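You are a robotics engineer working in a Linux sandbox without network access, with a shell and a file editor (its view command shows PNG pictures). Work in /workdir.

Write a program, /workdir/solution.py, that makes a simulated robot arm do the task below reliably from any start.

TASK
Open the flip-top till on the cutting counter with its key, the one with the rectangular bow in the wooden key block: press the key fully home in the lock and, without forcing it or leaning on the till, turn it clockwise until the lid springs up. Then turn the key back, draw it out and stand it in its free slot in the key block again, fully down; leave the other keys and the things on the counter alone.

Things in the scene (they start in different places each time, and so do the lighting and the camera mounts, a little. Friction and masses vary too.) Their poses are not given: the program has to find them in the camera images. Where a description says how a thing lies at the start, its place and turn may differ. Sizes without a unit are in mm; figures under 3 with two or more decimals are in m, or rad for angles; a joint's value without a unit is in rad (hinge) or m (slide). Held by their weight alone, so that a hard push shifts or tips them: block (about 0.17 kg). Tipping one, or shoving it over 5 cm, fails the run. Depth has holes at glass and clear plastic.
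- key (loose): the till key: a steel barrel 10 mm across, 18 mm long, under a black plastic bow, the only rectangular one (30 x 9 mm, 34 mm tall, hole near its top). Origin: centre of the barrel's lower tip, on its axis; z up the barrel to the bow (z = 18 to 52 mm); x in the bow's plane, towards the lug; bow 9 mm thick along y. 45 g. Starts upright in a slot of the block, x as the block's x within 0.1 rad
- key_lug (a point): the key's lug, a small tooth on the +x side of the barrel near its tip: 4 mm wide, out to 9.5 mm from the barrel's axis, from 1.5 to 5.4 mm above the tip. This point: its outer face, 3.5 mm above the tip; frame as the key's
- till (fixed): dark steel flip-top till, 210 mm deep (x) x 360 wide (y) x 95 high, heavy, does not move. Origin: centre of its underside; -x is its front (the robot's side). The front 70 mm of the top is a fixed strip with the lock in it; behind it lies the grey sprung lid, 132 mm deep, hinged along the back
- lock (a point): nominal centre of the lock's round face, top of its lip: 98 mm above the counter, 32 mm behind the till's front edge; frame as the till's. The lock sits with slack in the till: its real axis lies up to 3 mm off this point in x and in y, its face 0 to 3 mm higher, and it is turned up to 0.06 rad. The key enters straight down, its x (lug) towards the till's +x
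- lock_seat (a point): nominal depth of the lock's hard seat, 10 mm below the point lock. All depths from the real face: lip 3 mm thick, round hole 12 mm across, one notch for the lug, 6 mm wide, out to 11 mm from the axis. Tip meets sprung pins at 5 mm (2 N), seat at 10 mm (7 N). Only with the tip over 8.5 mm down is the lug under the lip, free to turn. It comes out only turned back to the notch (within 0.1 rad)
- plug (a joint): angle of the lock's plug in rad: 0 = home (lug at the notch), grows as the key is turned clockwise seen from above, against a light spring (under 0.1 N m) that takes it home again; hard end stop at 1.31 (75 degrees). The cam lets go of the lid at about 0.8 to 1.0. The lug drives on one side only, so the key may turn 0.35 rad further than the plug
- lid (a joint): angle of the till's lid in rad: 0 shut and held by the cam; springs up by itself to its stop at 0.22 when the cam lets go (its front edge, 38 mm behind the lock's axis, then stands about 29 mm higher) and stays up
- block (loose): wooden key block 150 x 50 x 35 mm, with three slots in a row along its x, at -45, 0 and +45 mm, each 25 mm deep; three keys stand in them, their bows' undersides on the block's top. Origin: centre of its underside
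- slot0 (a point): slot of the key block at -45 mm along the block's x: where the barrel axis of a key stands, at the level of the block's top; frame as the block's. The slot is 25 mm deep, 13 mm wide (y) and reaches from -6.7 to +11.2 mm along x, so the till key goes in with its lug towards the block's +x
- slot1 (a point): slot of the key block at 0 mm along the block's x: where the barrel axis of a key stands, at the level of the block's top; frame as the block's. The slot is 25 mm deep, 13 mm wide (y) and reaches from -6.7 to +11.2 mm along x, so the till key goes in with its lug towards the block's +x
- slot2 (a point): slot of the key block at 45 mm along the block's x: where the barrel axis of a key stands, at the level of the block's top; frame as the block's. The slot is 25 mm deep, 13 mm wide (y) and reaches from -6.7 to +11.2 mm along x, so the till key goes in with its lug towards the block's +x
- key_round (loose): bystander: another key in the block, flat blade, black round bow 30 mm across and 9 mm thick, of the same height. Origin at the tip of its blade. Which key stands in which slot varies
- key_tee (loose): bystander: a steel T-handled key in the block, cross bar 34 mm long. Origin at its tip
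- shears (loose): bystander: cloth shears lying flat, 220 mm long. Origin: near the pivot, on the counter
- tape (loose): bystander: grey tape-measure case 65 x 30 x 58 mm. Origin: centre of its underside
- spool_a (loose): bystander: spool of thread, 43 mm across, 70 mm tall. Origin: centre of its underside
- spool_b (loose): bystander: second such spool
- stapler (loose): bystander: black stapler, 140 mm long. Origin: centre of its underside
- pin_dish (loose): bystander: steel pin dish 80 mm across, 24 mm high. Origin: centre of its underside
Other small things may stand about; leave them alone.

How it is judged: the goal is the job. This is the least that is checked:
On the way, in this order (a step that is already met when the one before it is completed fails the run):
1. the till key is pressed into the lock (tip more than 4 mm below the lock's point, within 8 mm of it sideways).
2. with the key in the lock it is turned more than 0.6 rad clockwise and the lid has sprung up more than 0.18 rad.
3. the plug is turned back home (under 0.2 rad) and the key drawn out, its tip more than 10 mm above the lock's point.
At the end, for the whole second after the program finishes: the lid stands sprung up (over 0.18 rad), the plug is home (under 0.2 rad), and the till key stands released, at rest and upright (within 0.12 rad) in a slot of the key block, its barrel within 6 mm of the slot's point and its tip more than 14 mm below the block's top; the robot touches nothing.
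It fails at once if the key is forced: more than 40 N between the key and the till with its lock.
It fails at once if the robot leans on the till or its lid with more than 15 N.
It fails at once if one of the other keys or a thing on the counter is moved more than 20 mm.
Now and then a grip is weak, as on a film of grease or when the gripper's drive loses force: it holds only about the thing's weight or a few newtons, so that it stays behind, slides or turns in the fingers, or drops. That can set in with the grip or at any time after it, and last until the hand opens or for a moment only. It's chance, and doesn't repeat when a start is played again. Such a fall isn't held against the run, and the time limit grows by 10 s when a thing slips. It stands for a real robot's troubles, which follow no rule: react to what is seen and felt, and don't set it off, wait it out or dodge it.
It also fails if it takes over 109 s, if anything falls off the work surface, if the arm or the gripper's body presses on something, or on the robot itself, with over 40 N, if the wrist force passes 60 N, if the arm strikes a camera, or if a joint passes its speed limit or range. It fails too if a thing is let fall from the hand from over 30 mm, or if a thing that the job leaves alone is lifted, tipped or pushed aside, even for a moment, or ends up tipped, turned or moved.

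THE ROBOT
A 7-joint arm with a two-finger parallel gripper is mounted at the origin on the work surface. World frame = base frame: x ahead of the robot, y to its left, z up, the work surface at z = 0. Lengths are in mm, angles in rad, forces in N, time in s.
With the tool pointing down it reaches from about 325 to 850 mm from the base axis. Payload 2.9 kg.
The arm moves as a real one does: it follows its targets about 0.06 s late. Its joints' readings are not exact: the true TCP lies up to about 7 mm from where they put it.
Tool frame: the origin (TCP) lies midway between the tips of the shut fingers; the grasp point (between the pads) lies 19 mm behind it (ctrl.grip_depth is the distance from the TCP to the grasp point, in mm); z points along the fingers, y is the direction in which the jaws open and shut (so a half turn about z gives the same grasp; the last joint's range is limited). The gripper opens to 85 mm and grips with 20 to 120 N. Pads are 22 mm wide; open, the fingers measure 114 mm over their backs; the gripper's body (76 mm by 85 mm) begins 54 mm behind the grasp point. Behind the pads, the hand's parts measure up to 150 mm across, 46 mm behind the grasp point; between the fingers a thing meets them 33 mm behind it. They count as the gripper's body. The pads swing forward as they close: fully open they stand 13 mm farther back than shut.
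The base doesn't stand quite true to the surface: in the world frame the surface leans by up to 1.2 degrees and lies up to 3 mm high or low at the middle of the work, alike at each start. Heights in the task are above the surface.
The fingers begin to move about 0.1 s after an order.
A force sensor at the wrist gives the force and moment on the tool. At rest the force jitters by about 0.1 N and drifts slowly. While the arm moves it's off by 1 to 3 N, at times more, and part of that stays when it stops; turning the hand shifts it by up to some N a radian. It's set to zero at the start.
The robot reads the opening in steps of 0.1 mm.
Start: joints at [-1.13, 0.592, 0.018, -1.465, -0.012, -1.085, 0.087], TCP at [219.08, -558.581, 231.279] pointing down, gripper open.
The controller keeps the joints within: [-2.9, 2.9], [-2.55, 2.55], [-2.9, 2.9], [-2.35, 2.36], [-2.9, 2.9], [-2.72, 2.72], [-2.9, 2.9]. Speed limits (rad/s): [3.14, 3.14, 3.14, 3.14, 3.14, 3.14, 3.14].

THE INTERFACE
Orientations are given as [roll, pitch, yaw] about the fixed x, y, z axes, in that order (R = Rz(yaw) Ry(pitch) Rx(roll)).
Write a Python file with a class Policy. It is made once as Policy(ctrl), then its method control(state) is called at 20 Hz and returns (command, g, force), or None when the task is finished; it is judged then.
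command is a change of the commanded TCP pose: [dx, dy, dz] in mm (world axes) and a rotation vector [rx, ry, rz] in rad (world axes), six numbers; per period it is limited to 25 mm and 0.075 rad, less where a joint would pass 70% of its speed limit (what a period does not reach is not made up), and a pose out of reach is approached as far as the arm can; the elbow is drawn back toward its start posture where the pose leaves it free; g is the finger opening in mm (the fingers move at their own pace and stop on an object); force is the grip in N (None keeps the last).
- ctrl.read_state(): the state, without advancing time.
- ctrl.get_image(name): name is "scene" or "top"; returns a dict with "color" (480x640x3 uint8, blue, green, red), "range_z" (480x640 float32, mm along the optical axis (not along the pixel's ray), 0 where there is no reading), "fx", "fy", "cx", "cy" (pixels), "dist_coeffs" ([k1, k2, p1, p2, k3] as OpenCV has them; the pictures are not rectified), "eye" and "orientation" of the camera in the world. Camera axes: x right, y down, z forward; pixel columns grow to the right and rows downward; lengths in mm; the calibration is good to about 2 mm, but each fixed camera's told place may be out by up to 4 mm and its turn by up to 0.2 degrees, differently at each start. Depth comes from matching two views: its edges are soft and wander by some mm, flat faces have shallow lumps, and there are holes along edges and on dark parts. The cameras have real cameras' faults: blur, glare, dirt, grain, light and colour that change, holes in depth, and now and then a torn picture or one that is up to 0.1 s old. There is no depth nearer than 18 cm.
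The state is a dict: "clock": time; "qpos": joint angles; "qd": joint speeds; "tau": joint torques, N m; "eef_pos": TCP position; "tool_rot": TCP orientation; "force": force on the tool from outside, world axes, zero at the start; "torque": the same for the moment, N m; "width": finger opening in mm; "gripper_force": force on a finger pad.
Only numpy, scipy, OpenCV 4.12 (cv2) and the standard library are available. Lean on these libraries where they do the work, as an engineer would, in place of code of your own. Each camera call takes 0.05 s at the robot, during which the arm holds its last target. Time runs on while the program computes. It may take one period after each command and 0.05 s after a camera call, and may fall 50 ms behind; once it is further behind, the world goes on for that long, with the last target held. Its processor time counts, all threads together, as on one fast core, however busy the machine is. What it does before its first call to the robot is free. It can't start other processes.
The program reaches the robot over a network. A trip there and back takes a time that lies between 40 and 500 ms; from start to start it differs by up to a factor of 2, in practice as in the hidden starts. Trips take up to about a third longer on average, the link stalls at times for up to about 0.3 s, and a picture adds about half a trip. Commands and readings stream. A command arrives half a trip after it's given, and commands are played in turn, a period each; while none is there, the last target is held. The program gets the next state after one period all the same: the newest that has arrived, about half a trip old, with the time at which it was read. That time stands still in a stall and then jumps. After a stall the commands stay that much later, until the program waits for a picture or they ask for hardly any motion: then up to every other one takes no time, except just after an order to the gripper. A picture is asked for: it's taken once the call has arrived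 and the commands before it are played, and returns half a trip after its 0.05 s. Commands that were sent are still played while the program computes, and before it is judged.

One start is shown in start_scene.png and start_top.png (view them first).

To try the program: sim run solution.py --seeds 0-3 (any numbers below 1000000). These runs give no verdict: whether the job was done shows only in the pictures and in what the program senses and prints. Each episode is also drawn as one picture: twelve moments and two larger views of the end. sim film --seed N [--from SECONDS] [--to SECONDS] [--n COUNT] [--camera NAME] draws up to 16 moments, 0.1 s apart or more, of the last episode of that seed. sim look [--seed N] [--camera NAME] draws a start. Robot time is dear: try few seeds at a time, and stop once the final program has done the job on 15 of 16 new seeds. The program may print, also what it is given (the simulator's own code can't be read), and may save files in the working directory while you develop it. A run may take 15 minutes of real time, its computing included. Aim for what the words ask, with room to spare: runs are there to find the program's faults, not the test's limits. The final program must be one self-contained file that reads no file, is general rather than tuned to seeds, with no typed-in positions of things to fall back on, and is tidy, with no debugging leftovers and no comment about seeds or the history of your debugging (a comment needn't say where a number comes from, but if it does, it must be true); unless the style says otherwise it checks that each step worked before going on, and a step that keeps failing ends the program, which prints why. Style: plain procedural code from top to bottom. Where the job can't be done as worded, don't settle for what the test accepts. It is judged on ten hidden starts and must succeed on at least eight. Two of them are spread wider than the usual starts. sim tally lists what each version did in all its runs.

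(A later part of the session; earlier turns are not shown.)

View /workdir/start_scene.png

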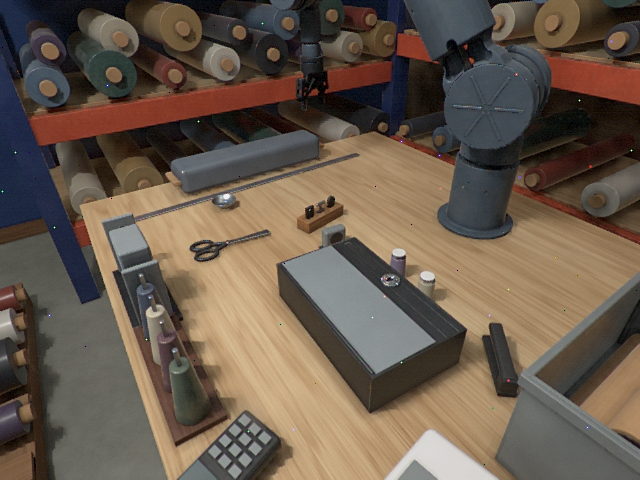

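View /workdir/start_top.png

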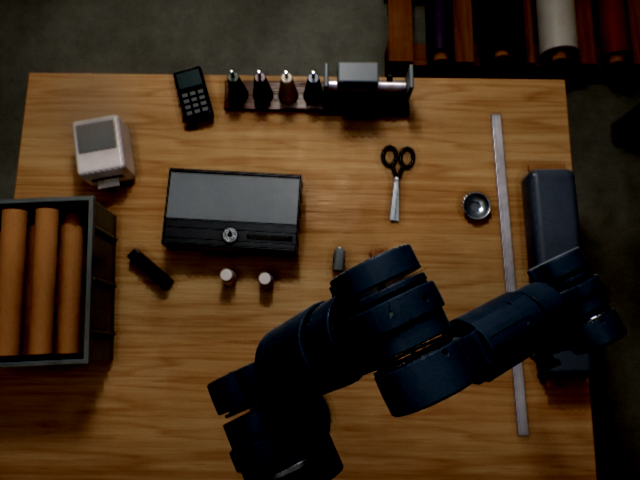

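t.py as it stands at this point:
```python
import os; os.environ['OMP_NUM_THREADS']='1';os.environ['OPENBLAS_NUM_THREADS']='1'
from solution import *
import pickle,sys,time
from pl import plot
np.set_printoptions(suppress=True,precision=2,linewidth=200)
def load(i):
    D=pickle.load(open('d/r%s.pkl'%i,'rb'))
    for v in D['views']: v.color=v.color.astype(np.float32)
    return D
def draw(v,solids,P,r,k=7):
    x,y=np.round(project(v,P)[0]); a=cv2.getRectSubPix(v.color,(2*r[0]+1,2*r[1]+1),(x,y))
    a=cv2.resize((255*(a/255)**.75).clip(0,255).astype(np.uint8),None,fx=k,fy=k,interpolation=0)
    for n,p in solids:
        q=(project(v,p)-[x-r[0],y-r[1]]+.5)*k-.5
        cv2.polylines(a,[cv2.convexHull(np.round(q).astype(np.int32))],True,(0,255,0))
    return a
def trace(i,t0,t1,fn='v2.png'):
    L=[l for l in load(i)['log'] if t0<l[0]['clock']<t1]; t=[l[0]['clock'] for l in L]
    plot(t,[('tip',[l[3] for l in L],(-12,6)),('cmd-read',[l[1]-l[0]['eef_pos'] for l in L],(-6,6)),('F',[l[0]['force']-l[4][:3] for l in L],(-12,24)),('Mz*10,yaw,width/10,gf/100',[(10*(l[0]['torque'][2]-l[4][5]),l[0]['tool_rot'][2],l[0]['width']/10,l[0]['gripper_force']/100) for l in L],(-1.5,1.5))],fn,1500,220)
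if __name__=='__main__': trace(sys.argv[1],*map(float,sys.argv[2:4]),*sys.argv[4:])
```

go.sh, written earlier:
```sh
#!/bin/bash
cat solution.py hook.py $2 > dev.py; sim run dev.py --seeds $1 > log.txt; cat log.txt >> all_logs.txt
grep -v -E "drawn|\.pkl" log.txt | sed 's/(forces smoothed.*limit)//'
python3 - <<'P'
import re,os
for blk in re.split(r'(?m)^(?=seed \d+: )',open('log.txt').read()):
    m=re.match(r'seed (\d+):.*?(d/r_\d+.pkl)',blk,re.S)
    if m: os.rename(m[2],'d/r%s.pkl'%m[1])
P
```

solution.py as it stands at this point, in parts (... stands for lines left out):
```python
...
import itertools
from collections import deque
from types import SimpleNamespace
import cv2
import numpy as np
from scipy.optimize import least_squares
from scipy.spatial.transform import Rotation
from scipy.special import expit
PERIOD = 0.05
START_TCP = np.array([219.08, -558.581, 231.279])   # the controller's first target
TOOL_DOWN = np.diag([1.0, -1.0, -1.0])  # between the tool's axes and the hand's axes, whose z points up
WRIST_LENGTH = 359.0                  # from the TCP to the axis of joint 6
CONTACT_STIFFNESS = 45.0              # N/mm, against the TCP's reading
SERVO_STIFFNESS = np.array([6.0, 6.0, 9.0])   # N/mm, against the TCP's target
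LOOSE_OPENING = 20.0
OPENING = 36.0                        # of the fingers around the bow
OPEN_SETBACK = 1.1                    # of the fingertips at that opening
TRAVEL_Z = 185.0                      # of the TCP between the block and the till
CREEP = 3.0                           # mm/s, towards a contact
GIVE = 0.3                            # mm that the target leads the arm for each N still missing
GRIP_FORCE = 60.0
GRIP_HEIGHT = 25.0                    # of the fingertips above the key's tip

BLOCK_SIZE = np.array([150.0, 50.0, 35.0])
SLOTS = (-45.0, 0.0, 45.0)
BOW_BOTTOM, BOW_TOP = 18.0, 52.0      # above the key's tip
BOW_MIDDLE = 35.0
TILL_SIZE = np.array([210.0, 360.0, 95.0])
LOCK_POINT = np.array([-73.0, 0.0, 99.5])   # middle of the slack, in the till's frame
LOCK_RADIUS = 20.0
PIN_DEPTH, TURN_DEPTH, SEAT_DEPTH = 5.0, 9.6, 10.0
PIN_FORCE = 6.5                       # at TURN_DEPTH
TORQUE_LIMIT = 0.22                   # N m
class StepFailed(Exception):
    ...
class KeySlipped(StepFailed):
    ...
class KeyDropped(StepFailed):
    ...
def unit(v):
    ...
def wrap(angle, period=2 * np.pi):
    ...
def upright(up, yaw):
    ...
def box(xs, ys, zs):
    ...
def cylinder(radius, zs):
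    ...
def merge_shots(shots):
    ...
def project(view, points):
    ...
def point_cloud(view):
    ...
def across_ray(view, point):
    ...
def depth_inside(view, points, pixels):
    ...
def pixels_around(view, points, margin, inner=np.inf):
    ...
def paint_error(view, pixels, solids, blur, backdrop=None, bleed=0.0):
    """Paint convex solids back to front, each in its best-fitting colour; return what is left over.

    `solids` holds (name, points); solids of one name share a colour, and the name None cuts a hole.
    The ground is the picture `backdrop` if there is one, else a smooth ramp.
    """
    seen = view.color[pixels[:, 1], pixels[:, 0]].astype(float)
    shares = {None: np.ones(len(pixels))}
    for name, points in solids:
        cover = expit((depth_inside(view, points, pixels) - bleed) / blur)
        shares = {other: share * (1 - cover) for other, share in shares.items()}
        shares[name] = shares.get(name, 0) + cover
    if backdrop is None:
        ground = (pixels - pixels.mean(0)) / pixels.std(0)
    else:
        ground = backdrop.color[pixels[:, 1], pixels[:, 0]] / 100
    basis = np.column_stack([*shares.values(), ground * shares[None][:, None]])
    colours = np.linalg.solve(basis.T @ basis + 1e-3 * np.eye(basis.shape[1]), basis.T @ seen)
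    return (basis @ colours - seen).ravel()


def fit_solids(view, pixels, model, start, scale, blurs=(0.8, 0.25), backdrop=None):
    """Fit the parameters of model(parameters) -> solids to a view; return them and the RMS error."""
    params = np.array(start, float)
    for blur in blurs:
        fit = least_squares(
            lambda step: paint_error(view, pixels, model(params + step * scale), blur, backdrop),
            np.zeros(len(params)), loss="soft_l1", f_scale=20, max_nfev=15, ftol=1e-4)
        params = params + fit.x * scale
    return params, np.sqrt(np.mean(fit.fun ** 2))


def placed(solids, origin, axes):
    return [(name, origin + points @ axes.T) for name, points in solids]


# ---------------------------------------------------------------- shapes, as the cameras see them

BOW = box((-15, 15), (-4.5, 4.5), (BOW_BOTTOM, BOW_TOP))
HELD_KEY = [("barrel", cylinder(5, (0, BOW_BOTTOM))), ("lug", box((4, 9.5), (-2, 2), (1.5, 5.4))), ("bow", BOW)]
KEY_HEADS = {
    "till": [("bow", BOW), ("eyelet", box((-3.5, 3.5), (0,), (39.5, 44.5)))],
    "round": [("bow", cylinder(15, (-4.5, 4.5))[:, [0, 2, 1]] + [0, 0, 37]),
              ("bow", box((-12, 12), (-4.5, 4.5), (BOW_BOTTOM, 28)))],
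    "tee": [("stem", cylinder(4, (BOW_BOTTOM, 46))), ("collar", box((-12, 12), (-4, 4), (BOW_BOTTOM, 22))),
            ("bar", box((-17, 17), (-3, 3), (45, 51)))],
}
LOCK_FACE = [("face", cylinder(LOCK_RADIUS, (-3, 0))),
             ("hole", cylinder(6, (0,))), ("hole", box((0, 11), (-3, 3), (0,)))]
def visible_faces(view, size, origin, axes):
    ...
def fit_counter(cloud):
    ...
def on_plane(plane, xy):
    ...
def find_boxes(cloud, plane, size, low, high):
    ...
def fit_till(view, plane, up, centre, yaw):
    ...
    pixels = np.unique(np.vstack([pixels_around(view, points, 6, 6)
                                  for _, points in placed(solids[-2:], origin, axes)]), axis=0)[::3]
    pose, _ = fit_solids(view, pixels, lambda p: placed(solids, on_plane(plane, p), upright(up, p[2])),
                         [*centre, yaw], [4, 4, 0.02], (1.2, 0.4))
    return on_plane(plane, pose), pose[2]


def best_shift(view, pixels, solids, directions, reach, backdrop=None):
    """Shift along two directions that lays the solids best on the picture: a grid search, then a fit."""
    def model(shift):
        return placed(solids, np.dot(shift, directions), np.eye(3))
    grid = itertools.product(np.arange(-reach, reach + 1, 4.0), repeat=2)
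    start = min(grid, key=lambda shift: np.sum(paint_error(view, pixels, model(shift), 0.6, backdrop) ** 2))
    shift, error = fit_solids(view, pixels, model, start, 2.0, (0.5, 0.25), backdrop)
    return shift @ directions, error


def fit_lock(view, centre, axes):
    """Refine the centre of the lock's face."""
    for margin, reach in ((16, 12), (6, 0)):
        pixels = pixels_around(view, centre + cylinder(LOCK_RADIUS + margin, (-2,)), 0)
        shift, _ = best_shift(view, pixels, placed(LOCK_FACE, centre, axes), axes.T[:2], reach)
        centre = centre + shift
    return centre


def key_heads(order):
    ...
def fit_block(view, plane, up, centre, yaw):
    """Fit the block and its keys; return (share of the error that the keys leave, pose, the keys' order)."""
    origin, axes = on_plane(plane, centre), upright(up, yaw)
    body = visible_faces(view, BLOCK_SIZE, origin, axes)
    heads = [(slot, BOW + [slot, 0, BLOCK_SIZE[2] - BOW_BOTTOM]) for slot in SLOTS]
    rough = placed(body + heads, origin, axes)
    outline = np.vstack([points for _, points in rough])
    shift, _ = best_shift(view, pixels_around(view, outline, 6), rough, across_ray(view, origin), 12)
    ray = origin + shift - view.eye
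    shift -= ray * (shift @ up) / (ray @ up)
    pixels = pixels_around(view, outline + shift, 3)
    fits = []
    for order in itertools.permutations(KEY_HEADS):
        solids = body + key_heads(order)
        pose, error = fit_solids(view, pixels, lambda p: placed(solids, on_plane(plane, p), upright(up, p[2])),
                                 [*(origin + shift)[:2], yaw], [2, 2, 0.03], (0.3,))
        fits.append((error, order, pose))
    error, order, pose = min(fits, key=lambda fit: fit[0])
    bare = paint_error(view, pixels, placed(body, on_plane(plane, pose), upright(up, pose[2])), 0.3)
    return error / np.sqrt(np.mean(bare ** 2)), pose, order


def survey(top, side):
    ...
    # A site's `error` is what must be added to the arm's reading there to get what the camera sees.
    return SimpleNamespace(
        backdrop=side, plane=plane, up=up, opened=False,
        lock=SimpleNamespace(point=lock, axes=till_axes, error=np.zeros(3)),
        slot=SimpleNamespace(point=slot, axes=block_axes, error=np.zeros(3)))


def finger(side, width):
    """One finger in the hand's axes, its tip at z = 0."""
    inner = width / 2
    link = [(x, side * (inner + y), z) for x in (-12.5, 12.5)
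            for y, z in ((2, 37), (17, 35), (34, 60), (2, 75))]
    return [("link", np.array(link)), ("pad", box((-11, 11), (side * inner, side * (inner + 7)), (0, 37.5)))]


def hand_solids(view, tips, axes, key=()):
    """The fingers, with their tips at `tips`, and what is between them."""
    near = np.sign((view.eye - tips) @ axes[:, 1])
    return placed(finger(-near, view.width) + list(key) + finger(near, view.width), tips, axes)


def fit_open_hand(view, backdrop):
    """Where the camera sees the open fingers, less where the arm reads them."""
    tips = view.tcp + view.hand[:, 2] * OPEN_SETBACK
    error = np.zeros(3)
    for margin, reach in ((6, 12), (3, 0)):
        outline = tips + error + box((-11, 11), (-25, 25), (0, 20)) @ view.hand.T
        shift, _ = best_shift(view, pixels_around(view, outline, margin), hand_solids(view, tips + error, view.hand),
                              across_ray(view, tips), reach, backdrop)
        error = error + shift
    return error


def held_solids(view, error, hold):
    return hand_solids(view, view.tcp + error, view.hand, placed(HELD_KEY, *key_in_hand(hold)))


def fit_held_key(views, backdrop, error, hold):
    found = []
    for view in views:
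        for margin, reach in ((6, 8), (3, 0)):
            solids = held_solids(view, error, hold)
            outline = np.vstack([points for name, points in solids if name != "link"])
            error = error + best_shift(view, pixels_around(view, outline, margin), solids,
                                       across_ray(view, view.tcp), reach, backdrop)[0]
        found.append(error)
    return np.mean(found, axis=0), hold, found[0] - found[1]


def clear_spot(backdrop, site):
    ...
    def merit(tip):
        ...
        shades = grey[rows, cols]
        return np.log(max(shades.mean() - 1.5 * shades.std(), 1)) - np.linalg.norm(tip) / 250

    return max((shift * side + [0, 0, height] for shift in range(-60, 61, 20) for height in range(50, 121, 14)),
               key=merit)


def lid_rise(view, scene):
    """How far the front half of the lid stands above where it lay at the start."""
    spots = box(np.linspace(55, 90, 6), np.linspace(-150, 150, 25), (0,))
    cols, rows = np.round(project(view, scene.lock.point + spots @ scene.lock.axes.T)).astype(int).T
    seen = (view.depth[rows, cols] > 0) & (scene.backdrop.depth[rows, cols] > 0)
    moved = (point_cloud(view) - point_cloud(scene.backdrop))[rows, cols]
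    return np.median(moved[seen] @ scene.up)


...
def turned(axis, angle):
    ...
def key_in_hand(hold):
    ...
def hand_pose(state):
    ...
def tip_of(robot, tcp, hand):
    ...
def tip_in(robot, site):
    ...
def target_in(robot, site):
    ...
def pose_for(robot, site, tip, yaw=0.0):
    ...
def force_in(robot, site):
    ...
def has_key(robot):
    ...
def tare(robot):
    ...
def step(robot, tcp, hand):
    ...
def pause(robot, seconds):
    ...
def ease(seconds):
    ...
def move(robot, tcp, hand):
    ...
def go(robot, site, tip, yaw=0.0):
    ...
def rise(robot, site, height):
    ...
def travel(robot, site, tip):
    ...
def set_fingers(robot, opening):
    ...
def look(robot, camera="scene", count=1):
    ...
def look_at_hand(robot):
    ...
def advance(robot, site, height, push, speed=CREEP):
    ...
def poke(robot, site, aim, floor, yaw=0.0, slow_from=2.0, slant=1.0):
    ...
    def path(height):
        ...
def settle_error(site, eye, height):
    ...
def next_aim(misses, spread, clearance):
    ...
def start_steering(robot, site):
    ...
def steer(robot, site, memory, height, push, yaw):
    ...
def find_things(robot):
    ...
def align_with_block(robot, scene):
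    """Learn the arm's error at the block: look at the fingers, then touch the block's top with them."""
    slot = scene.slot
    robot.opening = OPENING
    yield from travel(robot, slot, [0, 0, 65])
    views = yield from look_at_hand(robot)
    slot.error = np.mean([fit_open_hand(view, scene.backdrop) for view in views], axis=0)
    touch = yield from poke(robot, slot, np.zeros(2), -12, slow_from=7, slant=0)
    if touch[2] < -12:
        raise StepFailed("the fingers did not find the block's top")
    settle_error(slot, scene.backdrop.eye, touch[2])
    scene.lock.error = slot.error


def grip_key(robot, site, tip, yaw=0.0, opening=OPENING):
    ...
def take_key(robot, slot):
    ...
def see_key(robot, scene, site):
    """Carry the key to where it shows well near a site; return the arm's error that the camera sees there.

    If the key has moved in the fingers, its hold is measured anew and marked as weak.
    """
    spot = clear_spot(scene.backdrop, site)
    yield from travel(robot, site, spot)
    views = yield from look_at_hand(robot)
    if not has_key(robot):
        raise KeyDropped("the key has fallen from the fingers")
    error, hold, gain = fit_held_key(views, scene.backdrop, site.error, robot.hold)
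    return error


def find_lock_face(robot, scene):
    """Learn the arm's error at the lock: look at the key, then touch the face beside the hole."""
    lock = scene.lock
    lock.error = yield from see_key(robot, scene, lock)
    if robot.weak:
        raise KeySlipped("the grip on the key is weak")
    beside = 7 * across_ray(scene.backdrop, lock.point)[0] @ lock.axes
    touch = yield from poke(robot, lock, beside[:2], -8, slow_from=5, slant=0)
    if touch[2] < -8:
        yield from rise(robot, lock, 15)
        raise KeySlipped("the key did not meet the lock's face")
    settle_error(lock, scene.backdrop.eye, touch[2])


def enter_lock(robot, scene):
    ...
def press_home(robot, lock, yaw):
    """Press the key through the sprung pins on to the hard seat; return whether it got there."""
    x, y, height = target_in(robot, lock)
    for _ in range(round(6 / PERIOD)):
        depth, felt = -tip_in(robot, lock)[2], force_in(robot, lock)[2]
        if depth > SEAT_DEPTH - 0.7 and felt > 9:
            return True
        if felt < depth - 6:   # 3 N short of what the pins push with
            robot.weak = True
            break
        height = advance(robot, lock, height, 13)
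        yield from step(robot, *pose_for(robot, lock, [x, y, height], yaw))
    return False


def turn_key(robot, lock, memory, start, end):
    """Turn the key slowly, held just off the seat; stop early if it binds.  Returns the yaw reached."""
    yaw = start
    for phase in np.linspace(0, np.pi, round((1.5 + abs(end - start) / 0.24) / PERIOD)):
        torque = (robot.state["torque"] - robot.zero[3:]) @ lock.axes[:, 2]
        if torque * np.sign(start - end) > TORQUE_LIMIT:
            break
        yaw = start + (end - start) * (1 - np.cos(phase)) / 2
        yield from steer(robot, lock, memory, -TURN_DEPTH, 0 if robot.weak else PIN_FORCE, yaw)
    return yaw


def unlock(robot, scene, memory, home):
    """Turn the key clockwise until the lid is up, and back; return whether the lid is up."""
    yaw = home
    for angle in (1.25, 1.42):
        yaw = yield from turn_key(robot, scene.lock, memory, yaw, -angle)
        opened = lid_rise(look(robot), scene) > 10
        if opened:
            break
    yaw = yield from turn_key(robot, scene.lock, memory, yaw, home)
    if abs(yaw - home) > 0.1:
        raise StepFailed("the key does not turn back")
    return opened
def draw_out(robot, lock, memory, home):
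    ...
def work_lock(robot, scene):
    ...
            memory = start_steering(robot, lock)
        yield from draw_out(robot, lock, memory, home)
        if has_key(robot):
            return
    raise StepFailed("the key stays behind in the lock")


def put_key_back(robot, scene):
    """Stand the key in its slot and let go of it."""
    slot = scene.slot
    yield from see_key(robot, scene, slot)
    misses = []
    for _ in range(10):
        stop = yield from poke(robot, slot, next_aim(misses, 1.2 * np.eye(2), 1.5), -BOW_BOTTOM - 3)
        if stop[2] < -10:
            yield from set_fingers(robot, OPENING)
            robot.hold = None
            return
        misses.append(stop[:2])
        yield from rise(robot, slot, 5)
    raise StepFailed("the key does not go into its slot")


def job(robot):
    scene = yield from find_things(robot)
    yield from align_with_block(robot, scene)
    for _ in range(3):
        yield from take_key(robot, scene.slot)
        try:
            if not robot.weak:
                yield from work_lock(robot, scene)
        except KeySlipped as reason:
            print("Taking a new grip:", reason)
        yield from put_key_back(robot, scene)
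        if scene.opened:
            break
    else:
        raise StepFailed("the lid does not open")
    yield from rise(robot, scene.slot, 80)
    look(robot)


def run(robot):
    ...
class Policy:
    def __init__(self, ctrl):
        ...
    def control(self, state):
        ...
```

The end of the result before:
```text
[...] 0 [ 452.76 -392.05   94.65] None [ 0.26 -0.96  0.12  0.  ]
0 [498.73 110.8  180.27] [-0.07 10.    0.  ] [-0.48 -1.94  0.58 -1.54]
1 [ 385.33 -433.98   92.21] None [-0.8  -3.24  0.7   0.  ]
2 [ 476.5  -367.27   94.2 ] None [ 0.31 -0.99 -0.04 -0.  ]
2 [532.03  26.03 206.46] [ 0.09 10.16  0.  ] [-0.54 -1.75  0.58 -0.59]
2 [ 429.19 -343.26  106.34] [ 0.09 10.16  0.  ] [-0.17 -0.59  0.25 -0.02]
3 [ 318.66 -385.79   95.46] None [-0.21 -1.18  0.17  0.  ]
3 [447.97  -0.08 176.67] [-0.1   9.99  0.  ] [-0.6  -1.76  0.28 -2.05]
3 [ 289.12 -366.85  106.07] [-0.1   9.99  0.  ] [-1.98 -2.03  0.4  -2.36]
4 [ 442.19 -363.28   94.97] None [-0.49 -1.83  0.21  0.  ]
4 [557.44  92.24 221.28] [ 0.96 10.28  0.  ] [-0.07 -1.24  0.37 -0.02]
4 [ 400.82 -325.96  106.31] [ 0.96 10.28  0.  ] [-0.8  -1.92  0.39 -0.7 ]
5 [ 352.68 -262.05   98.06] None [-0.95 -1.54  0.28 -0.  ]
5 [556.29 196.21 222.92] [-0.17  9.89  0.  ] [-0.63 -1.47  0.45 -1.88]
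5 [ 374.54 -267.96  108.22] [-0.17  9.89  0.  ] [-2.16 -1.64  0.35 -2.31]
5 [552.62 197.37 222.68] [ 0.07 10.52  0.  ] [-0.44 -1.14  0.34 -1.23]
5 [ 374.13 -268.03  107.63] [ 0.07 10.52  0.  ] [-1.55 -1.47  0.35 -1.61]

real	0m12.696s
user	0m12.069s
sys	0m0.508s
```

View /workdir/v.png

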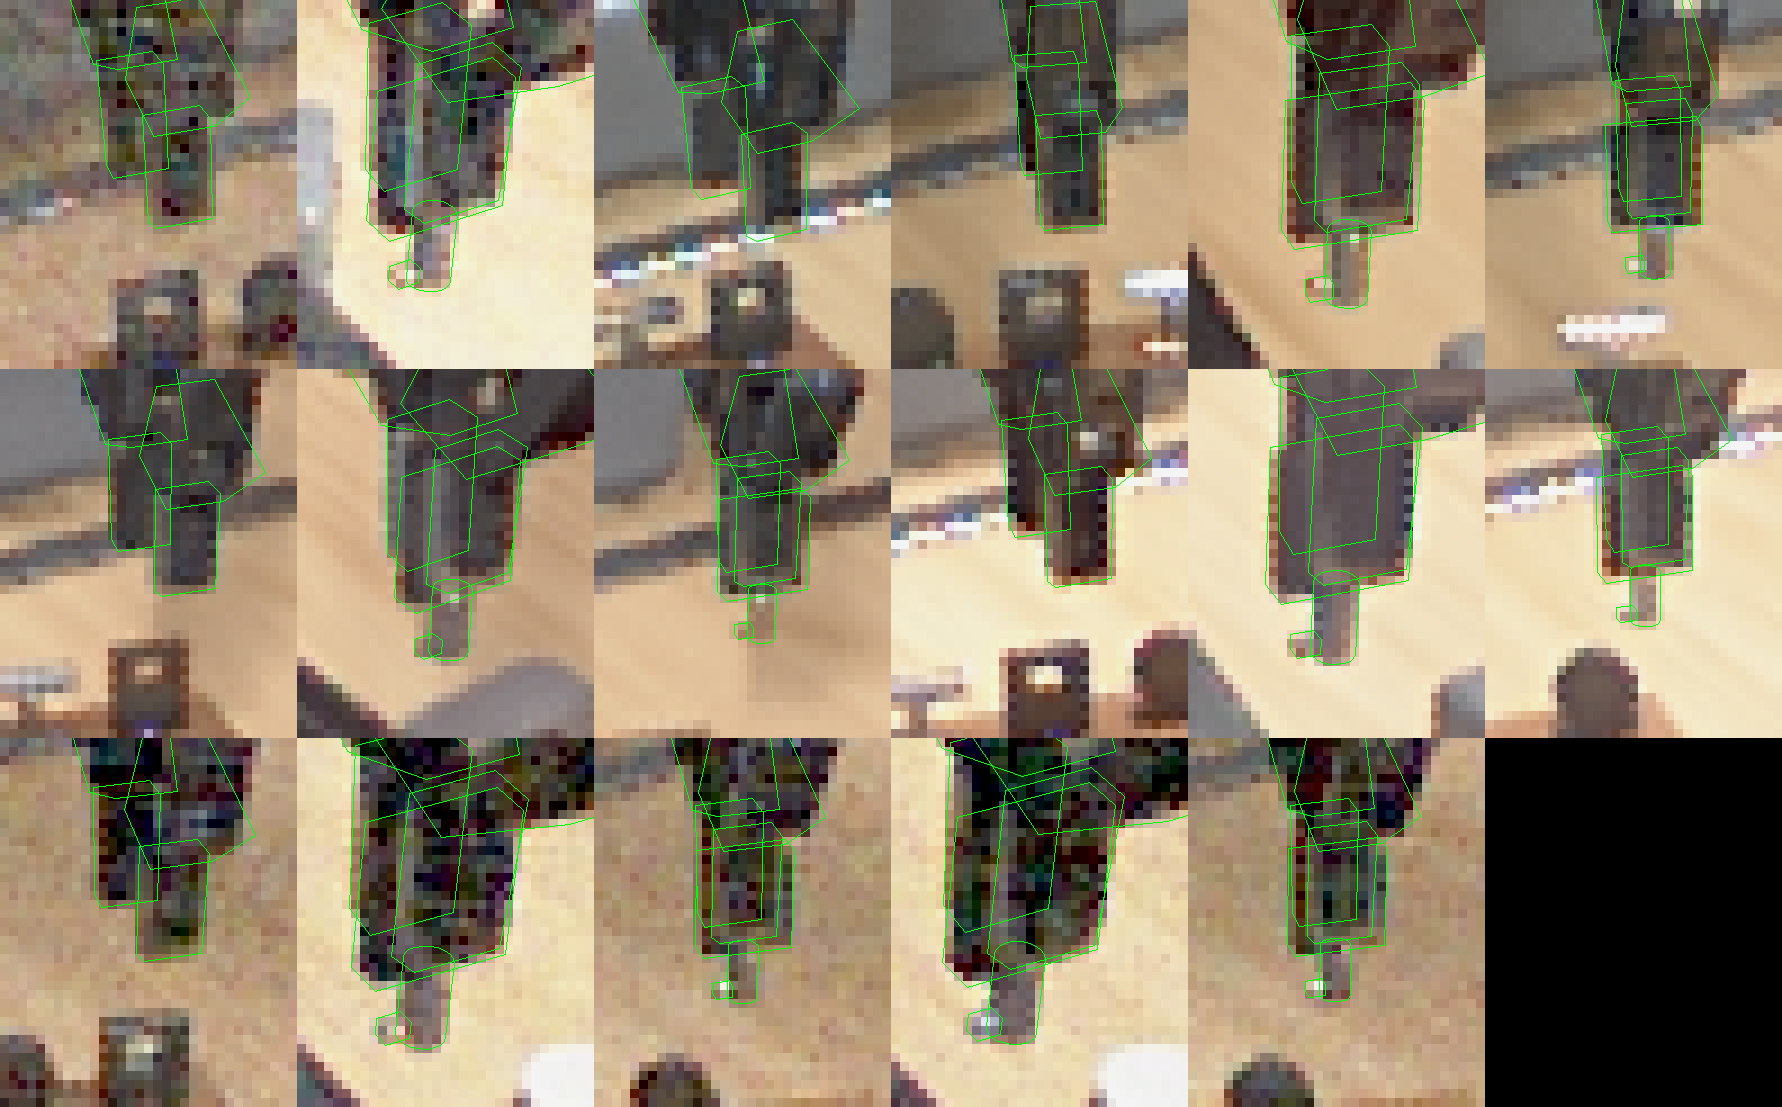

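```bash
cd /workdir; cat > ed.py <<'E'
import re
class Src:
    def __init__(s): s.t=open('solution.py').read()
    def rep(s,a,b):
        assert s.t.count(a)==1,(s.t.count(a),a); s.t=s.t.replace(a,b)
    def fn(s,name,new):
        m=re.search(r'(?ms)^def %s\(.*?\n\n\n'%name,s.t); s.t=s.t[:m.start()]+(new.strip('\n')+'\n\n\n' if new else '')+s.t[m.end():]
    def save(s): open('solution.py','w').write(s.t)
E
python3 - <<'E'
from ed import *
s=Src()
s.fn('finger','''
def finger(side, width):
    """One finger in the hand's axes, its tip at z = 0."""
    def slab(half_width, profile):
        return np.array([(x, side * (width / 2 + y), z) for x in (-half_width, half_width) for y, z in profile])
    return [("black", slab(10.3, ((-13.8, 44.3), (12.6, 35.3), (49, 60), (2, 75)))),
            ("black", slab(9.65, ((0, 0), (8, 1.2), (11, 37.5), (0, 37.5))))]
''')
s.rep('(1.5, 5.4))), ("bow", BOW)]','(1.5, 5.4))), ("black", BOW)]')
s.fn('fit_open_hand','''
def fit_open_hand(view, backdrop):
    """Where the camera sees the open fingers, less where the arm reads them."""
    tips = view.tcp + view.hand[:, 2] * OPEN_SETBACK
    error = np.zeros(3)
    for margin, reach in ((6, 12), (3, 0)):
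        outline = tips + error + box((-11, 11), (-25, 25), (0, 20)) @ view.hand.T
        error = error + best_shift(view, pixels_around(view, outline, margin), hand_solids(view, tips + error),
                                   across_ray(view, tips), reach, backdrop, bleed=0.15)
    return error
''')
s.fn('hand_solids','''
def hand_solids(view, tips, hold=None):
    """The fingers, with their tips at `tips`, and the key between them if it has a hold."""
    near = np.sign((view.eye - tips) @ view.hand[:, 1])
    key = [] if hold is None else placed(HELD_KEY, *key_in_hand(hold))
    return placed(finger(-near, view.width) + key + finger(near, view.width), tips, view.hand)
''')
s.fn('held_solids','')
s.fn('fit_held_key','''
def fit_held_key(views, backdrop, error, error_doubt, hold, hold_doubt):
    """Refit the arm's error and the key's hold, each within its doubt; return them and the fit's cost."""
    across = across_ray(backdrop, views[0].tcp)
    doubt = np.array([error_doubt, error_doubt, *hold_doubt, 0.15])

    def solids(view, p):
        return hand_solids(view, view.tcp + error + p[:2] @ across, hold + p[2:5])

    def around(view, p, margin):
        outline = view.tcp + error + p[:2] @ across + box((-18, 18), (-10, 10), (-30, 30)) @ view.hand.T
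        return pixels_around(view, outline, margin)

    def misfit(scaled, blur):
        p = scaled * doubt
        painted = [paint_error(view, pixels, solids(view, p), blur, backdrop, 0.4 + p[5])
                   for view, pixels in zip(views, windows)]
        return np.concatenate([*painted, np.repeat(4 * scaled, 100)])   # spread thin, past the robust loss

    start = np.zeros(6)
    start[:2] = across @ best_shift(views[0], around(views[0], start, 5), solids(views[0], start), across, 8, backdrop)
    windows = [around(view, start, 3) for view in views]
    scaled = start / doubt
    for blur in (0.8, 0.22):
        fit = least_squares(misfit, scaled, args=(blur,), loss="soft_l1", f_scale=20, max_nfev=15, ftol=1e-4)
        scaled = fit.x
    p = scaled * doubt
    return error + p[:2] @ across, hold + p[2:5], fit.cost
''')
s.fn('best_shift','''
def best_shift(view, pixels, solids, directions, reach, backdrop=None, bleed=0.0):
    """Shift along two directions that lays the solids best on the picture: a grid search, then a fit."""
    def model(shift):
        return placed(solids, np.dot(shift, directions), np.eye(3))
    grid = itertools.product(np.arange(-reach, reach + 1, 4.0), repeat=2)
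    start = min(grid, key=lambda shift: np.sum(paint_error(view, pixels, model(shift), 0.6, backdrop) ** 2))
    return fit_solids(view, pixels, model, start, 2.0, (0.5, 0.25), backdrop, bleed)[0] @ directions
''')
s.t=s.t.replace("shift, _ = best_shift","shift = best_shift")
s.rep("blurs=(0.8, 0.25), backdrop=None):","blurs, backdrop=None, bleed=0.0):")
s.rep("model(params + step * scale), blur, backdrop)","model(params + change * scale), blur, backdrop, bleed)")
s.rep("lambda step:","lambda change:")
s.rep('''else a smooth ramp.
''','''else a smooth ramp.
    `bleed` is how far (in pixels) a bright ground eats into the outlines.
''')
s.rep('def lid_rise(','''def key_stands_in_slot(view, scene):
    """Whether the till key's bow shows where it did at the start."""
    head = placed(KEY_HEADS["till"], scene.slot.point - BOW_BOTTOM * scene.up, scene.slot.axes)
    pixels = pixels_around(view, head[0][1], 3)
    across = across_ray(view, scene.slot.point)
    shifts, contrasts = [], []
    for picture in (scene.backdrop, view):
        shifts.append(best_shift(picture, pixels, head, across, 4))
        inside = depth_inside(picture, head[0][1] + shifts[-1], pixels)
        grey = picture.color[pixels[:, 1], pixels[:, 0]].mean(axis=1)
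        contrasts.append(1 - np.median(grey[inside > 1]) / np.median(grey[inside < -1]))
    return np.linalg.norm(shifts[1] - shifts[0]) < 5 and contrasts[1] > 0.5 * contrasts[0]


def lid_rise(''')
s.fn('see_key','''
def see_key(robot, scene, site, error_doubt):
    """Carry the key to where it shows well near a site; return the arm's error there and the key's hold.

    Marks the grip as weak if the key has moved in the fingers.
    """
    yield from travel(robot, site, clear_spot(scene.backdrop, site))
    views = yield from look_at_hand(robot)
    if not has_key(robot):
        raise KeyDropped("the key has fallen from the fingers")
    firm, loose = [fit_held_key(views, scene.backdrop, site.error, error_doubt, robot.hold, hold_doubt)
                   for hold_doubt in ((1.5, 0.1, 0.003), (6, 6, 0.3))]
    moved = np.linalg.norm((loose[1] - firm[1]) * [1, 1, BOW_MIDDLE])
    if (moved > 2.5 and loose[2] < 0.88 * firm[2]) or abs(firm[1][0] - robot.hold[0]) > 4.5:
        robot.weak = True
    return (loose if robot.weak else firm)[:2]
''')
s.rep('''    lock.error = yield from see_key(robot, scene, lock)
    if robot.weak:
        raise KeySlipped("the grip on the key is weak")
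''','''    lock.error, hold = yield from see_key(robot, scene, lock, 4.0)
    if robot.weak:
        robot.hold = hold
        raise KeySlipped("the grip on the key is weak")
    scene.slot.error = scene.slot.error - (hold[0] - robot.hold[0]) * scene.slot.axes[:, 0]
    robot.hold = hold
''')
s.fn('put_key_back','''
def put_key_back(robot, scene):
    """Stand the key in its slot and let go of it."""
    slot = scene.slot
    _, hold = yield from see_key(robot, scene, slot, 0.7)
    if robot.weak:
        robot.hold = hold
    misses = []
    for _ in range(10):
        aim = next_aim(misses, 1.2 * np.eye(2), 1.5)
        try:
            stop = yield from poke(robot, slot, aim, -BOW_BOTTOM - 3, doubt=4 if robot.weak else 0)
        except KeySlipped:
            stop = np.append(aim, 0)
            _, robot.hold = yield from see_key(robot, scene, slot, 0.7)
        if stop[2] < -10:
            yield from set_fingers(robot, OPENING)
            robot.hold = None
            return
        misses.append(stop[:2])
        yield from rise(robot, slot, stop[2] + 6)
    raise StepFailed("the key does not go into its slot")
''')
s.fn('poke','''
def poke(robot, site, aim, floor, yaw=0.0, doubt=0.0):
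    """Lower the tip at `aim` (x, y) until it hits something or gets down to `floor`; return its place.

    Joints that stand still stick, so the tip slows to a creep without stopping.  Unless there is
    `doubt` (mm) about the site's height, it also comes in on a slant that keeps all joints moving.
    """
    outward = unit(site.point * [1, 1, 0])
    slope = ((0.25 * outward - 0.6 * np.cross([0, 0, 1], outward)) @ site.axes)[:2] * (doubt == 0)

    def path(height):
        return [*(aim + slope * max(height - 0.6, 0)), height]

    slow_from = 2.5 + doubt
    height, speed = slow_from + 12, CREEP
    yield from go(robot, site, path(height), yaw)
    while height > slow_from:
        speed = min(speed + 10, CREEP + 2.5 * (height - slow_from))
        height -= speed * PERIOD
        yield from step(robot, *pose_for(robot, site, path(height), yaw))
    tare(robot)
    trail = [(np.inf, 0.0)] * 8
    for _ in range(round(12 / PERIOD)):
        here, felt = tip_in(robot, site), force_in(robot, site)
        load = felt[2] - 0.5 * max(np.hypot(*felt[:2]) - 0.5, 0)   # less the friction on a wall
        if load > 3.5 or felt[2] > 5.5:
            return here + [0, 0, felt[2] / CONTACT_STIFFNESS]
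        if here[2] < floor:
            break
        if robot.fresh:
            trail.append((here[2], load))
        if robot.hold is not None and here[2] > -4 - doubt and is_sliding(trail):
            robot.weak = True
            yield from rise(robot, site, 15)
            raise KeySlipped("the key gives way in the fingers")
        height = advance(robot, site, height, 8, CREEP if here[2] > -4 - 2 * doubt else 1.5 * CREEP)
        yield from step(robot, *pose_for(robot, site, path(height), yaw))
    return here
''')
s.rep('def poke(','''def is_sliding(trail):
    """Whether a trail of (height, load) ends in a light load that has set in and lasted for a mm of descent."""
    heights, loads = np.array(trail).T
    last = heights < heights[-1] + 1.3
    return last.sum() >= 6 and np.sort(loads[last])[1] > max(np.median(loads[~last][-12:]), 0) + 0.6


def poke(''')
s.rep("-12, slow_from=7, slant=0)","-12, doubt=6)")
s.rep("-8, slow_from=5, slant=0)","-8, doubt=3)")
s.rep("CREEP = 3.0","CREEP = 4.0")
s.rep("advance(robot, lock, height, 13)","advance(robot, lock, height, 13, 3.0)")
s.fn('turn_key','''
def turn_key(robot, lock, memory, start, end):
    """Turn the key slowly and let the arm settle; stop early if the key binds.  Returns the yaw reached.

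    Once the lug is under the lip, the key is held between lip and seat, where only the pins press on it.
    """
    phases = np.linspace(0, np.pi, round((1.5 + abs(end - start) / 0.25) / PERIOD))
    yaw, bound = start, False
    for phase in [*phases, *[np.pi] * round(1 / PERIOD)]:
        torque = (robot.state["torque"] - robot.zero[3:]) @ lock.axes[:, 2]
        bound = bound or torque * np.sign(start - end) > TORQUE_LIMIT
        if not bound:
            yaw = start + (end - start) * (1 - np.cos(phase)) / 2
        elif abs(torque) > TORQUE_LIMIT / 2:
            yaw += 0.1 * PERIOD * np.sign(torque)
        depth = np.interp(-yaw, (0.4, 1.0), (TURN_DEPTH, 8.9))
        yield from steer(robot, lock, memory, -depth, 0 if robot.weak else depth - 3, yaw)
    return yaw
''')
s.rep('''    yield from rise(robot, scene.slot, 80)
    look(robot)
''','''    yield from rise(robot, scene.slot, 90)
    yield from pause(robot, 0.2)
    print(key_stands_in_slot(look(robot), scene))
''')
s.save()
E
cat > fits.py <<'E'
from t import *
rows=[]
for i in sys.argv[1:]:
    D=load(i); sc=D['scene']; A=[draw(sc.backdrop,placed(LOCK_FACE,sc.lock.point,sc.lock.axes),sc.lock.point,(18,22),6)]; seen=set()
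    for n,t,k,hold,es,el in D['calls']:
        v=D['views'][k-1]
        if n!='fit_held_key' or k in seen: continue
        seen.add(k); free=np.linalg.norm(v.tcp-sc.lock.point)<190; t0=time.time()
        R=[fit_held_key(D['views'][k-2:k],sc.backdrop,el if free else es,4 if free else .7,hold,hd) for hd in((1.5,.1,.003),(6,6,.3))]
        print(i,free,*R[0][:2],*R[1][:2],'%.2f %.2f'%(R[1][2]/R[0][2],time.time()-t0),key_stands_in_slot(v,sc))
        A+=[draw(v,hand_solids(v,v.tcp+e,h),v.tcp+[0,0,5],(18,22),6) for e,h,_ in R]
    print(key_stands_in_slot(D['views'][-1],sc))
    rows.append(np.hstack((A+[A[0]*0]*6)[:7]))
cv2.imwrite('v.png',np.vstack(rows))
E
python3 fits.py 0 1 2 3 4 5; ./go.sh 0,1,6,7,8,9
```

```text
0 True [-2.28 -6.27 -0.38] [-1.37 10.   -0.  ] [-2.25 -6.29 -0.38] [-1.57  9.99 -0.01] 1.00 0.35 False
False
1 True [ 2.89  2.3  -2.14] [-2.9   8.54 -0.  ] [ 3.03  1.55 -1.31] [-4.9   5.33 -0.11] 0.87 0.31 False
1 False [ 0.5   5.3  -4.69] [-2.92  8.6  -0.  ] [ 0.4   4.24 -2.39] [-3.84  3.86 -0.05] 0.85 0.25 False
False
2 True [-3.53 -1.04 -1.97] [-0.45 10.26 -0.  ] [-3.37 -0.86 -2.36] [-0.5 10.9 -0. ] 0.99 0.38 False
2 False [-6.78  1.11 -2.17] [ 0.03 10.14 -0.  ] [-6.93  0.92 -1.67] [ 0.02  9.38 -0.01] 0.99 0.29 False
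True
3 True [-1.22 -0.06 -0.1 ] [-2.35 10.06 -0.  ] [-1.05  0.24 -0.69] [-2.08 11.2   0.  ] 0.98 0.30 False
3 False [-3.51  2.1  -0.72] [-1.88 10.01 -0.  ] [-3.29  2.12 -1.04] [-2.26 10.41 -0.02] 0.99 0.27 False
True
4 True [-8.64 -8.96 -3.5 ] [ 0.82 10.32 -0.  ] [-8.59 -8.88 -3.66] [ 0.82 10.58 -0.  ] 1.00 0.31 False
4 False [-11.65  -8.14  -1.76] [ 0.86 10.26 -0.  ] [-11.79  -8.2   -1.5 ] [ 0.94  9.87 -0.  ] 1.00 0.28 False
True
5 True [-0.81 -7.08 -1.5 ] [-2.06  9.82  0.  ] [-0.77 -7.13 -1.5 ] [-2.21  9.57 -0.01] 1.00 0.43 False
5 False [-3.29 -6.1  -0.01] [-2.23  9.87 -0.  ] [-3.18 -6.36  0.29] [-2.61  8.91 -0.02] 0.99 0.23 False
5 True [-0.29 -6.3  -0.54] [-1.19 10.5  -0.  ] [-0.3  -6.33 -0.5 ] [-1.45 10.38 -0.02] 0.99 0.37 False
5 False [-3.41 -6.28  0.42] [-1.35 10.51  0.  ] [-3.33 -6.31  0.37] [-1.45 10.48  0.  ] 1.00 0.23 False
True
seed 0: ran (64.13 s, 1.42 s of it while the program computed)
  peaks : {'wrist_N': 23.13, 'joint_speed': 0.34}
  printed:
    3.0 survey ns lock [507.75  95.94 104.7 ] slot [ 451.8  -390.29   30.47]
    8.6 fit_open_hand [-2.97  1.2   0.55] 
    8.6 fit_open_hand [-3.18  1.12  0.89] 
    12.3 poke [ 0.02 -0.05  1.29] 
    12.3 settle_error None [-4.17 -0.98 -0.61]
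    13.6 grip_key None 
    19.2 fit_held_key ([-1.15 -5.06  0.78], [-0.71 10.03 -0.  ], 820783.86) 
    19.2 fit_held_key ([-1.06 -5.14  0.78], [-1.12  9.93 -0.01], 818694.83) 
    22.1 poke [-6.13  3.93  1.82] 
    22.1 settle_error None [-2.69 -6.8  -1.06]
    24.8 poke [-0.1   0.14 -0.09] 
    28.7 poke [-0.77 -1.08 -4.69] 
    30.6 press_home True tip [ -0.36  -1.01 -10.11] F [ 0.5  -0.56  9.38]
    38.1 turn_key -1.25 tip [ 0.47 -1.13 -8.6 ] F [ 7.13 -4.87  1.63]
    38.6 lid_rise 17.24 
    46.2 turn_key 0.00 tip [ -0.56  -0.87 -10.05] F [-1.46 -4.36 11.09]
    49.6 draw_out None 
    54.6 fit_held_key ([-4.03 -0.51 -1.26], [-0.89 10.01 -0.  ], 325296.34) 
    54.6 fit_held_key ([-4.2  -0.88 -0.43], [-1.2   9.27  0.06], 332085.87) 
    60.6 poke [  0.21   0.35 -18.15] 
    True
seed 1: ran (81.66 s, 1.28 s of it while the program computed)
  peaks : {'wrist_N': 24.82, 'joint_speed': 0.28}
  printed:
    3.0 survey ns lock [532.72  35.63 102.79] slot [ 384.92 -432.43   28.33]
    8.0 fit_open_hand [-0.87  2.28 -3.48] 
    8.0 fit_open_hand [-0.48  2.57 -4.41] 
    12.4 poke [ 0.02 -0.05 -1.85] 
    12.4 settle_error None [ 1.05  5.7  -2.02]
    16.1 grip_key None 
    21.2 fit_held_key ([ 3.63  2.65 -0.38], [-2.94  8.5  -0.  ], 438016.73) 
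    21.2 fit_held_key ([ 3.7   2.64 -0.43], [-3.52  8.36 -0.03], 434113.47) 
    24.8 poke [-4.85  5.16 -0.43] 
    24.8 settle_error None [3.96 3.13 0.06]
    28.1 poke [-0.32  0.14 -3.86] 
    30.2 press_home True tip [  0.37  -0.08 -10.11] F [0.71 0.55 9.01]
    37.7 turn_key -1.25 tip [-0.81  0.13 -7.95] F [ 6.61 -4.27 -5.52]
    38.1 lid_rise 18.48 
    45.6 turn_key 0.00 tip [  1.29  -0.07 -10.02] F [-2.18 -3.28  8.85]
    48.6 draw_out None 
    53.4 fit_held_key ([ 2.18  6.56 -2.77], [-3.43  8.49 -0.  ], 163458.68) 
    53.4 fit_held_key ([ 2.22  6.5  -2.71], [-3.54  7.99  0.  ], 163061.31) 
    56.2 poke [ 0.26  0.09 -0.12] 
    58.8 poke [-1.37 -0.38  0.01] 
    61.2 poke [ 1.17 -1.1   0.11] 
    64.2 poke [-0.8   1.38 -1.67] 
    67.1 poke [ 1.67  1.37 -1.36] 
    69.6 poke [-0.19 -2.3   0.22] 
    72.2 poke [-3.14  0.82 -0.36] 
    74.7 poke [ 3.05 -0.63 -0.09] 
    77.5 poke [ 0.21  2.81 -1.56] 
    79.9 poke [-1.99 -1.82  0.2 ] 
    Stopped: the key does not go into its slot
seed 6: ran (71.58 s, 1.48 s of it while the program computed)
  peaks : {'wrist_N': 32.0, 'joint_speed': 0.34}
  printed:
    3.3 survey ns lock [542.1  200.4  106.66] slot [ 379.56 -240.2    34.46]
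    9.1 fit_open_hand [-0.27 -0.86  1.64] 
    9.1 fit_open_hand [-0.03 -1.09  1.76] 
    12.9 poke [ 0.54 -0.15  0.76] 
    12.9 settle_error None [-0.88 -2.07  0.92]
    14.4 grip_key None 
    20.4 fit_held_key ([ 0.71 -5.51  2.22], [ 0.13  9.79 -0.  ], 505637.40) 
    20.4 fit_held_key ([ 0.62 -5.7   2.47], [-0.44  9.   -0.03], 500673.94) 
    23.6 poke [-5.92  4.32  1.52] 
    23.6 settle_error None [-0.47 -6.73  0.68]
    26.4 poke [-0.03  0.23 -0.07] 
    29.1 poke [-0.61 -0.23 -0.09] 
    31.9 poke [ 1.14  1.27 -0.  ] 
    35.5 poke [ 0.39 -2.06 -3.71] 
    37.6 press_home True tip [  0.13  -1.44 -10.1 ] F [-1.29  0.62  9.45]
    45.1 turn_key -1.25 tip [ 0.94 -1.54 -8.56] F [ 5.97 -5.64  0.82]
    45.6 lid_rise 19.25 
    53.2 turn_key 0.00 tip [  1.36  -0.66 -10.18] F [-2.68 -3.   22.89]
    57.0 draw_out None 
    61.5 fit_held_key ([-0.95 -1.76  0.25], [-0.9   9.76 -0.  ], 333793.52) 
    61.5 fit_held_key ([-0.93 -1.84  0.36], [-0.96  9.55  0.01], 332509.40) 
    67.8 poke [  0.51  -0.64 -18.18] 
    True
seed 7: ran (95.25 s, 2.21 s of it while the program computed)
  peaks : {'wrist_N': 22.28, 'joint_speed': 0.4}
  printed:
    2.8 survey ns lock [544.3   79.97 104.16] slot [ 387.39 -376.69   31.76]
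    7.7 fit_open_hand [-7.55  3.68  0.92] 
    7.7 fit_open_hand [-7.38  3.63  0.84] 
    11.6 poke [ 0.01 -0.04  0.33] 
    11.6 settle_error None [-7.78  3.09  0.54]
    13.1 grip_key None 
    16.0 fit_held_key ([-7.73  3.31  0.07], [-1.9   9.91  0.  ], 161932.56) 
    16.0 fit_held_key ([-7.68  3.22  0.19], [-1.35  9.63  0.05], 158156.99) 
    23.2 fit_held_key ([-7.57  2.57  1.27], [-1.08  9.68  0.04], 175021.75) 
    23.2 fit_held_key ([-7.21  2.93  0.19], [-2.13 11.31 -0.04], 165157.07) 
    32.2 poke [ -0.6    1.39 -21.17] 
    34.3 grip_key None 
    37.1 fit_held_key ([-7.24  3.63 -1.06], [ 1.79 10.64  0.  ], 171065.27) 
    37.1 fit_held_key ([-7.7   2.89  0.83], [ 1.5   6.77 -0.01], 138259.73) 
    45.3 poke [ -0.51  -0.63 -19.17] 
    47.3 grip_key None 
    52.6 fit_held_key ([-2.64 -1.09  0.3 ], [-2.01 10.77 -0.  ], 339665.81) 
    52.6 fit_held_key ([-2.58 -1.01  0.16], [-2.   11.09 -0.  ], 337855.05) 
    56.2 poke [-5.94  3.47  0.62] 
    56.2 settle_error None [-3.11 -1.73 -0.32]
    59.6 poke [-0.28  0.41 -3.73] 
    62.0 press_home True tip [ -0.03   0.47 -10.11] F [-1.21 -5.06  9.94]
    69.5 turn_key -1.25 tip [-0.67  0.2  -8.15] F [ 6.77 -0.25 -3.51]
    69.8 lid_rise 18.28 
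    77.4 turn_key 0.00 tip [ 0.65  0.32 -9.47] F [ 0.38 -4.13  5.49]
    80.6 draw_out None 
    85.5 fit_held_key ([-7.03  3.95  0.32], [-1.73 10.74  0.  ], 160858.10) 
    85.5 fit_held_key ([-7.14  3.77  0.78], [-0.83 10.37  0.06], 158431.42) 
    91.8 poke [  0.13   0.04 -18.11] 
    True
seed 8: ran (68.58 s, 1.38 s of it while the program computed)
  peaks : {'wrist_N': 28.35, 'joint_speed': 0.28}
  printed:
    3.4 survey ns lock [510.47 187.53 106.07] slot [ 418.95 -291.96   33.42]
    8.9 fit_open_hand [-0.96 -0.64  2.05] 
    8.9 fit_open_hand [-0.98 -0.62  2.04] 
    12.8 poke [-0.1   0.06  1.29] 
    12.8 settle_error None [-2.14 -2.66  0.73]
    14.3 grip_key None 
    19.8 fit_held_key ([ 0.9  -4.59  0.02], [-1.51 10.04 -0.  ], 728063.06) 
    19.8 fit_held_key ([ 0.92 -4.54 -0.05], [-1.69 10.28 -0.02], 722334.18) 
    23.4 poke [-4.65  5.39  0.02] 
    23.4 settle_error None [ 0.88 -4.61  0.  ]
    26.0 poke [ 0.16 -0.18 -0.32] 
    28.7 poke [-0.55 -1.11 -0.16] 
    32.1 poke [ 0.73  1.23 -3.61] 
    34.3 press_home True tip [  0.95   1.17 -10.14] F [-3.6   1.06 10.13]
    41.8 turn_key -1.25 tip [-0.33  1.1  -8.69] F [-4.42 -4.09  3.47]
    42.3 lid_rise 18.13 
    49.9 turn_key 0.00 tip [ 1.07  1.39 -9.92] F [-2.14 -1.83  5.52]
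    53.2 draw_out None 
    58.6 fit_held_key ([-0.77 -2.39  0.11], [-3.42 10.07 -0.  ], 445629.60) 
    58.6 fit_held_key ([-0.71 -2.34 -0.03], [-3.5  10.3  -0.01], 443681.23) 
    64.9 poke [ -0.12  -0.49 -18.19] 
    True
seed 9: ran (65.55 s, 1.38 s of it while the program computed)
  peaks : {'wrist_N': 25.57, 'joint_speed': 0.3}
  printed:
    3.2 survey ns lock [534.87 115.93 104.22] slot [ 484.54 -214.44   33.09]
    9.2 fit_open_hand [-6.32  3.09  0.39] 
    9.2 fit_open_hand [-6.31  3.1   0.39] 
    13.0 poke [ 0.19 -0.15  1.31] 
    13.0 settle_error None [-7.29  1.27 -0.96]
    14.5 grip_key None 
    19.6 fit_held_key ([-4.16 -1.83 -0.35], [-3.34  9.8  -0.  ], 858931.71) 
    19.6 fit_held_key ([-3.99 -1.97 -0.35], [-4.61  9.09 -0.05], 843037.02) 
    23.4 poke [-4.82  5.47 -0.63] 
    23.4 settle_error None [-3.69 -1.24  0.29]
    25.9 poke [ 0.13  0.32 -0.04] 
    29.5 poke [-0.48 -1.16 -3.63] 
    31.7 press_home True tip [ -0.42  -1.1  -10.14] F [-1.53 -1.72  9.85]
    39.2 turn_key -1.25 tip [-0.93 -1.27 -8.3 ] F [ 6.35 -5.33 -4.62]
    39.8 lid_rise 17.93 
    47.3 turn_key 0.00 tip [ -0.29  -0.99 -10.15] F [-3.95 -2.74 14.4 ]
    50.4 draw_out None 
    55.3 fit_held_key ([-5.26  2.85 -1.31], [-3.83  9.86 -0.  ], 497920.58) 
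    55.3 fit_held_key ([-5.14  3.09 -1.78], [-4.06 10.61 -0.03], 489292.14) 
    61.9 poke [ -0.14   0.37 -18.41] 
    True
6 run
```

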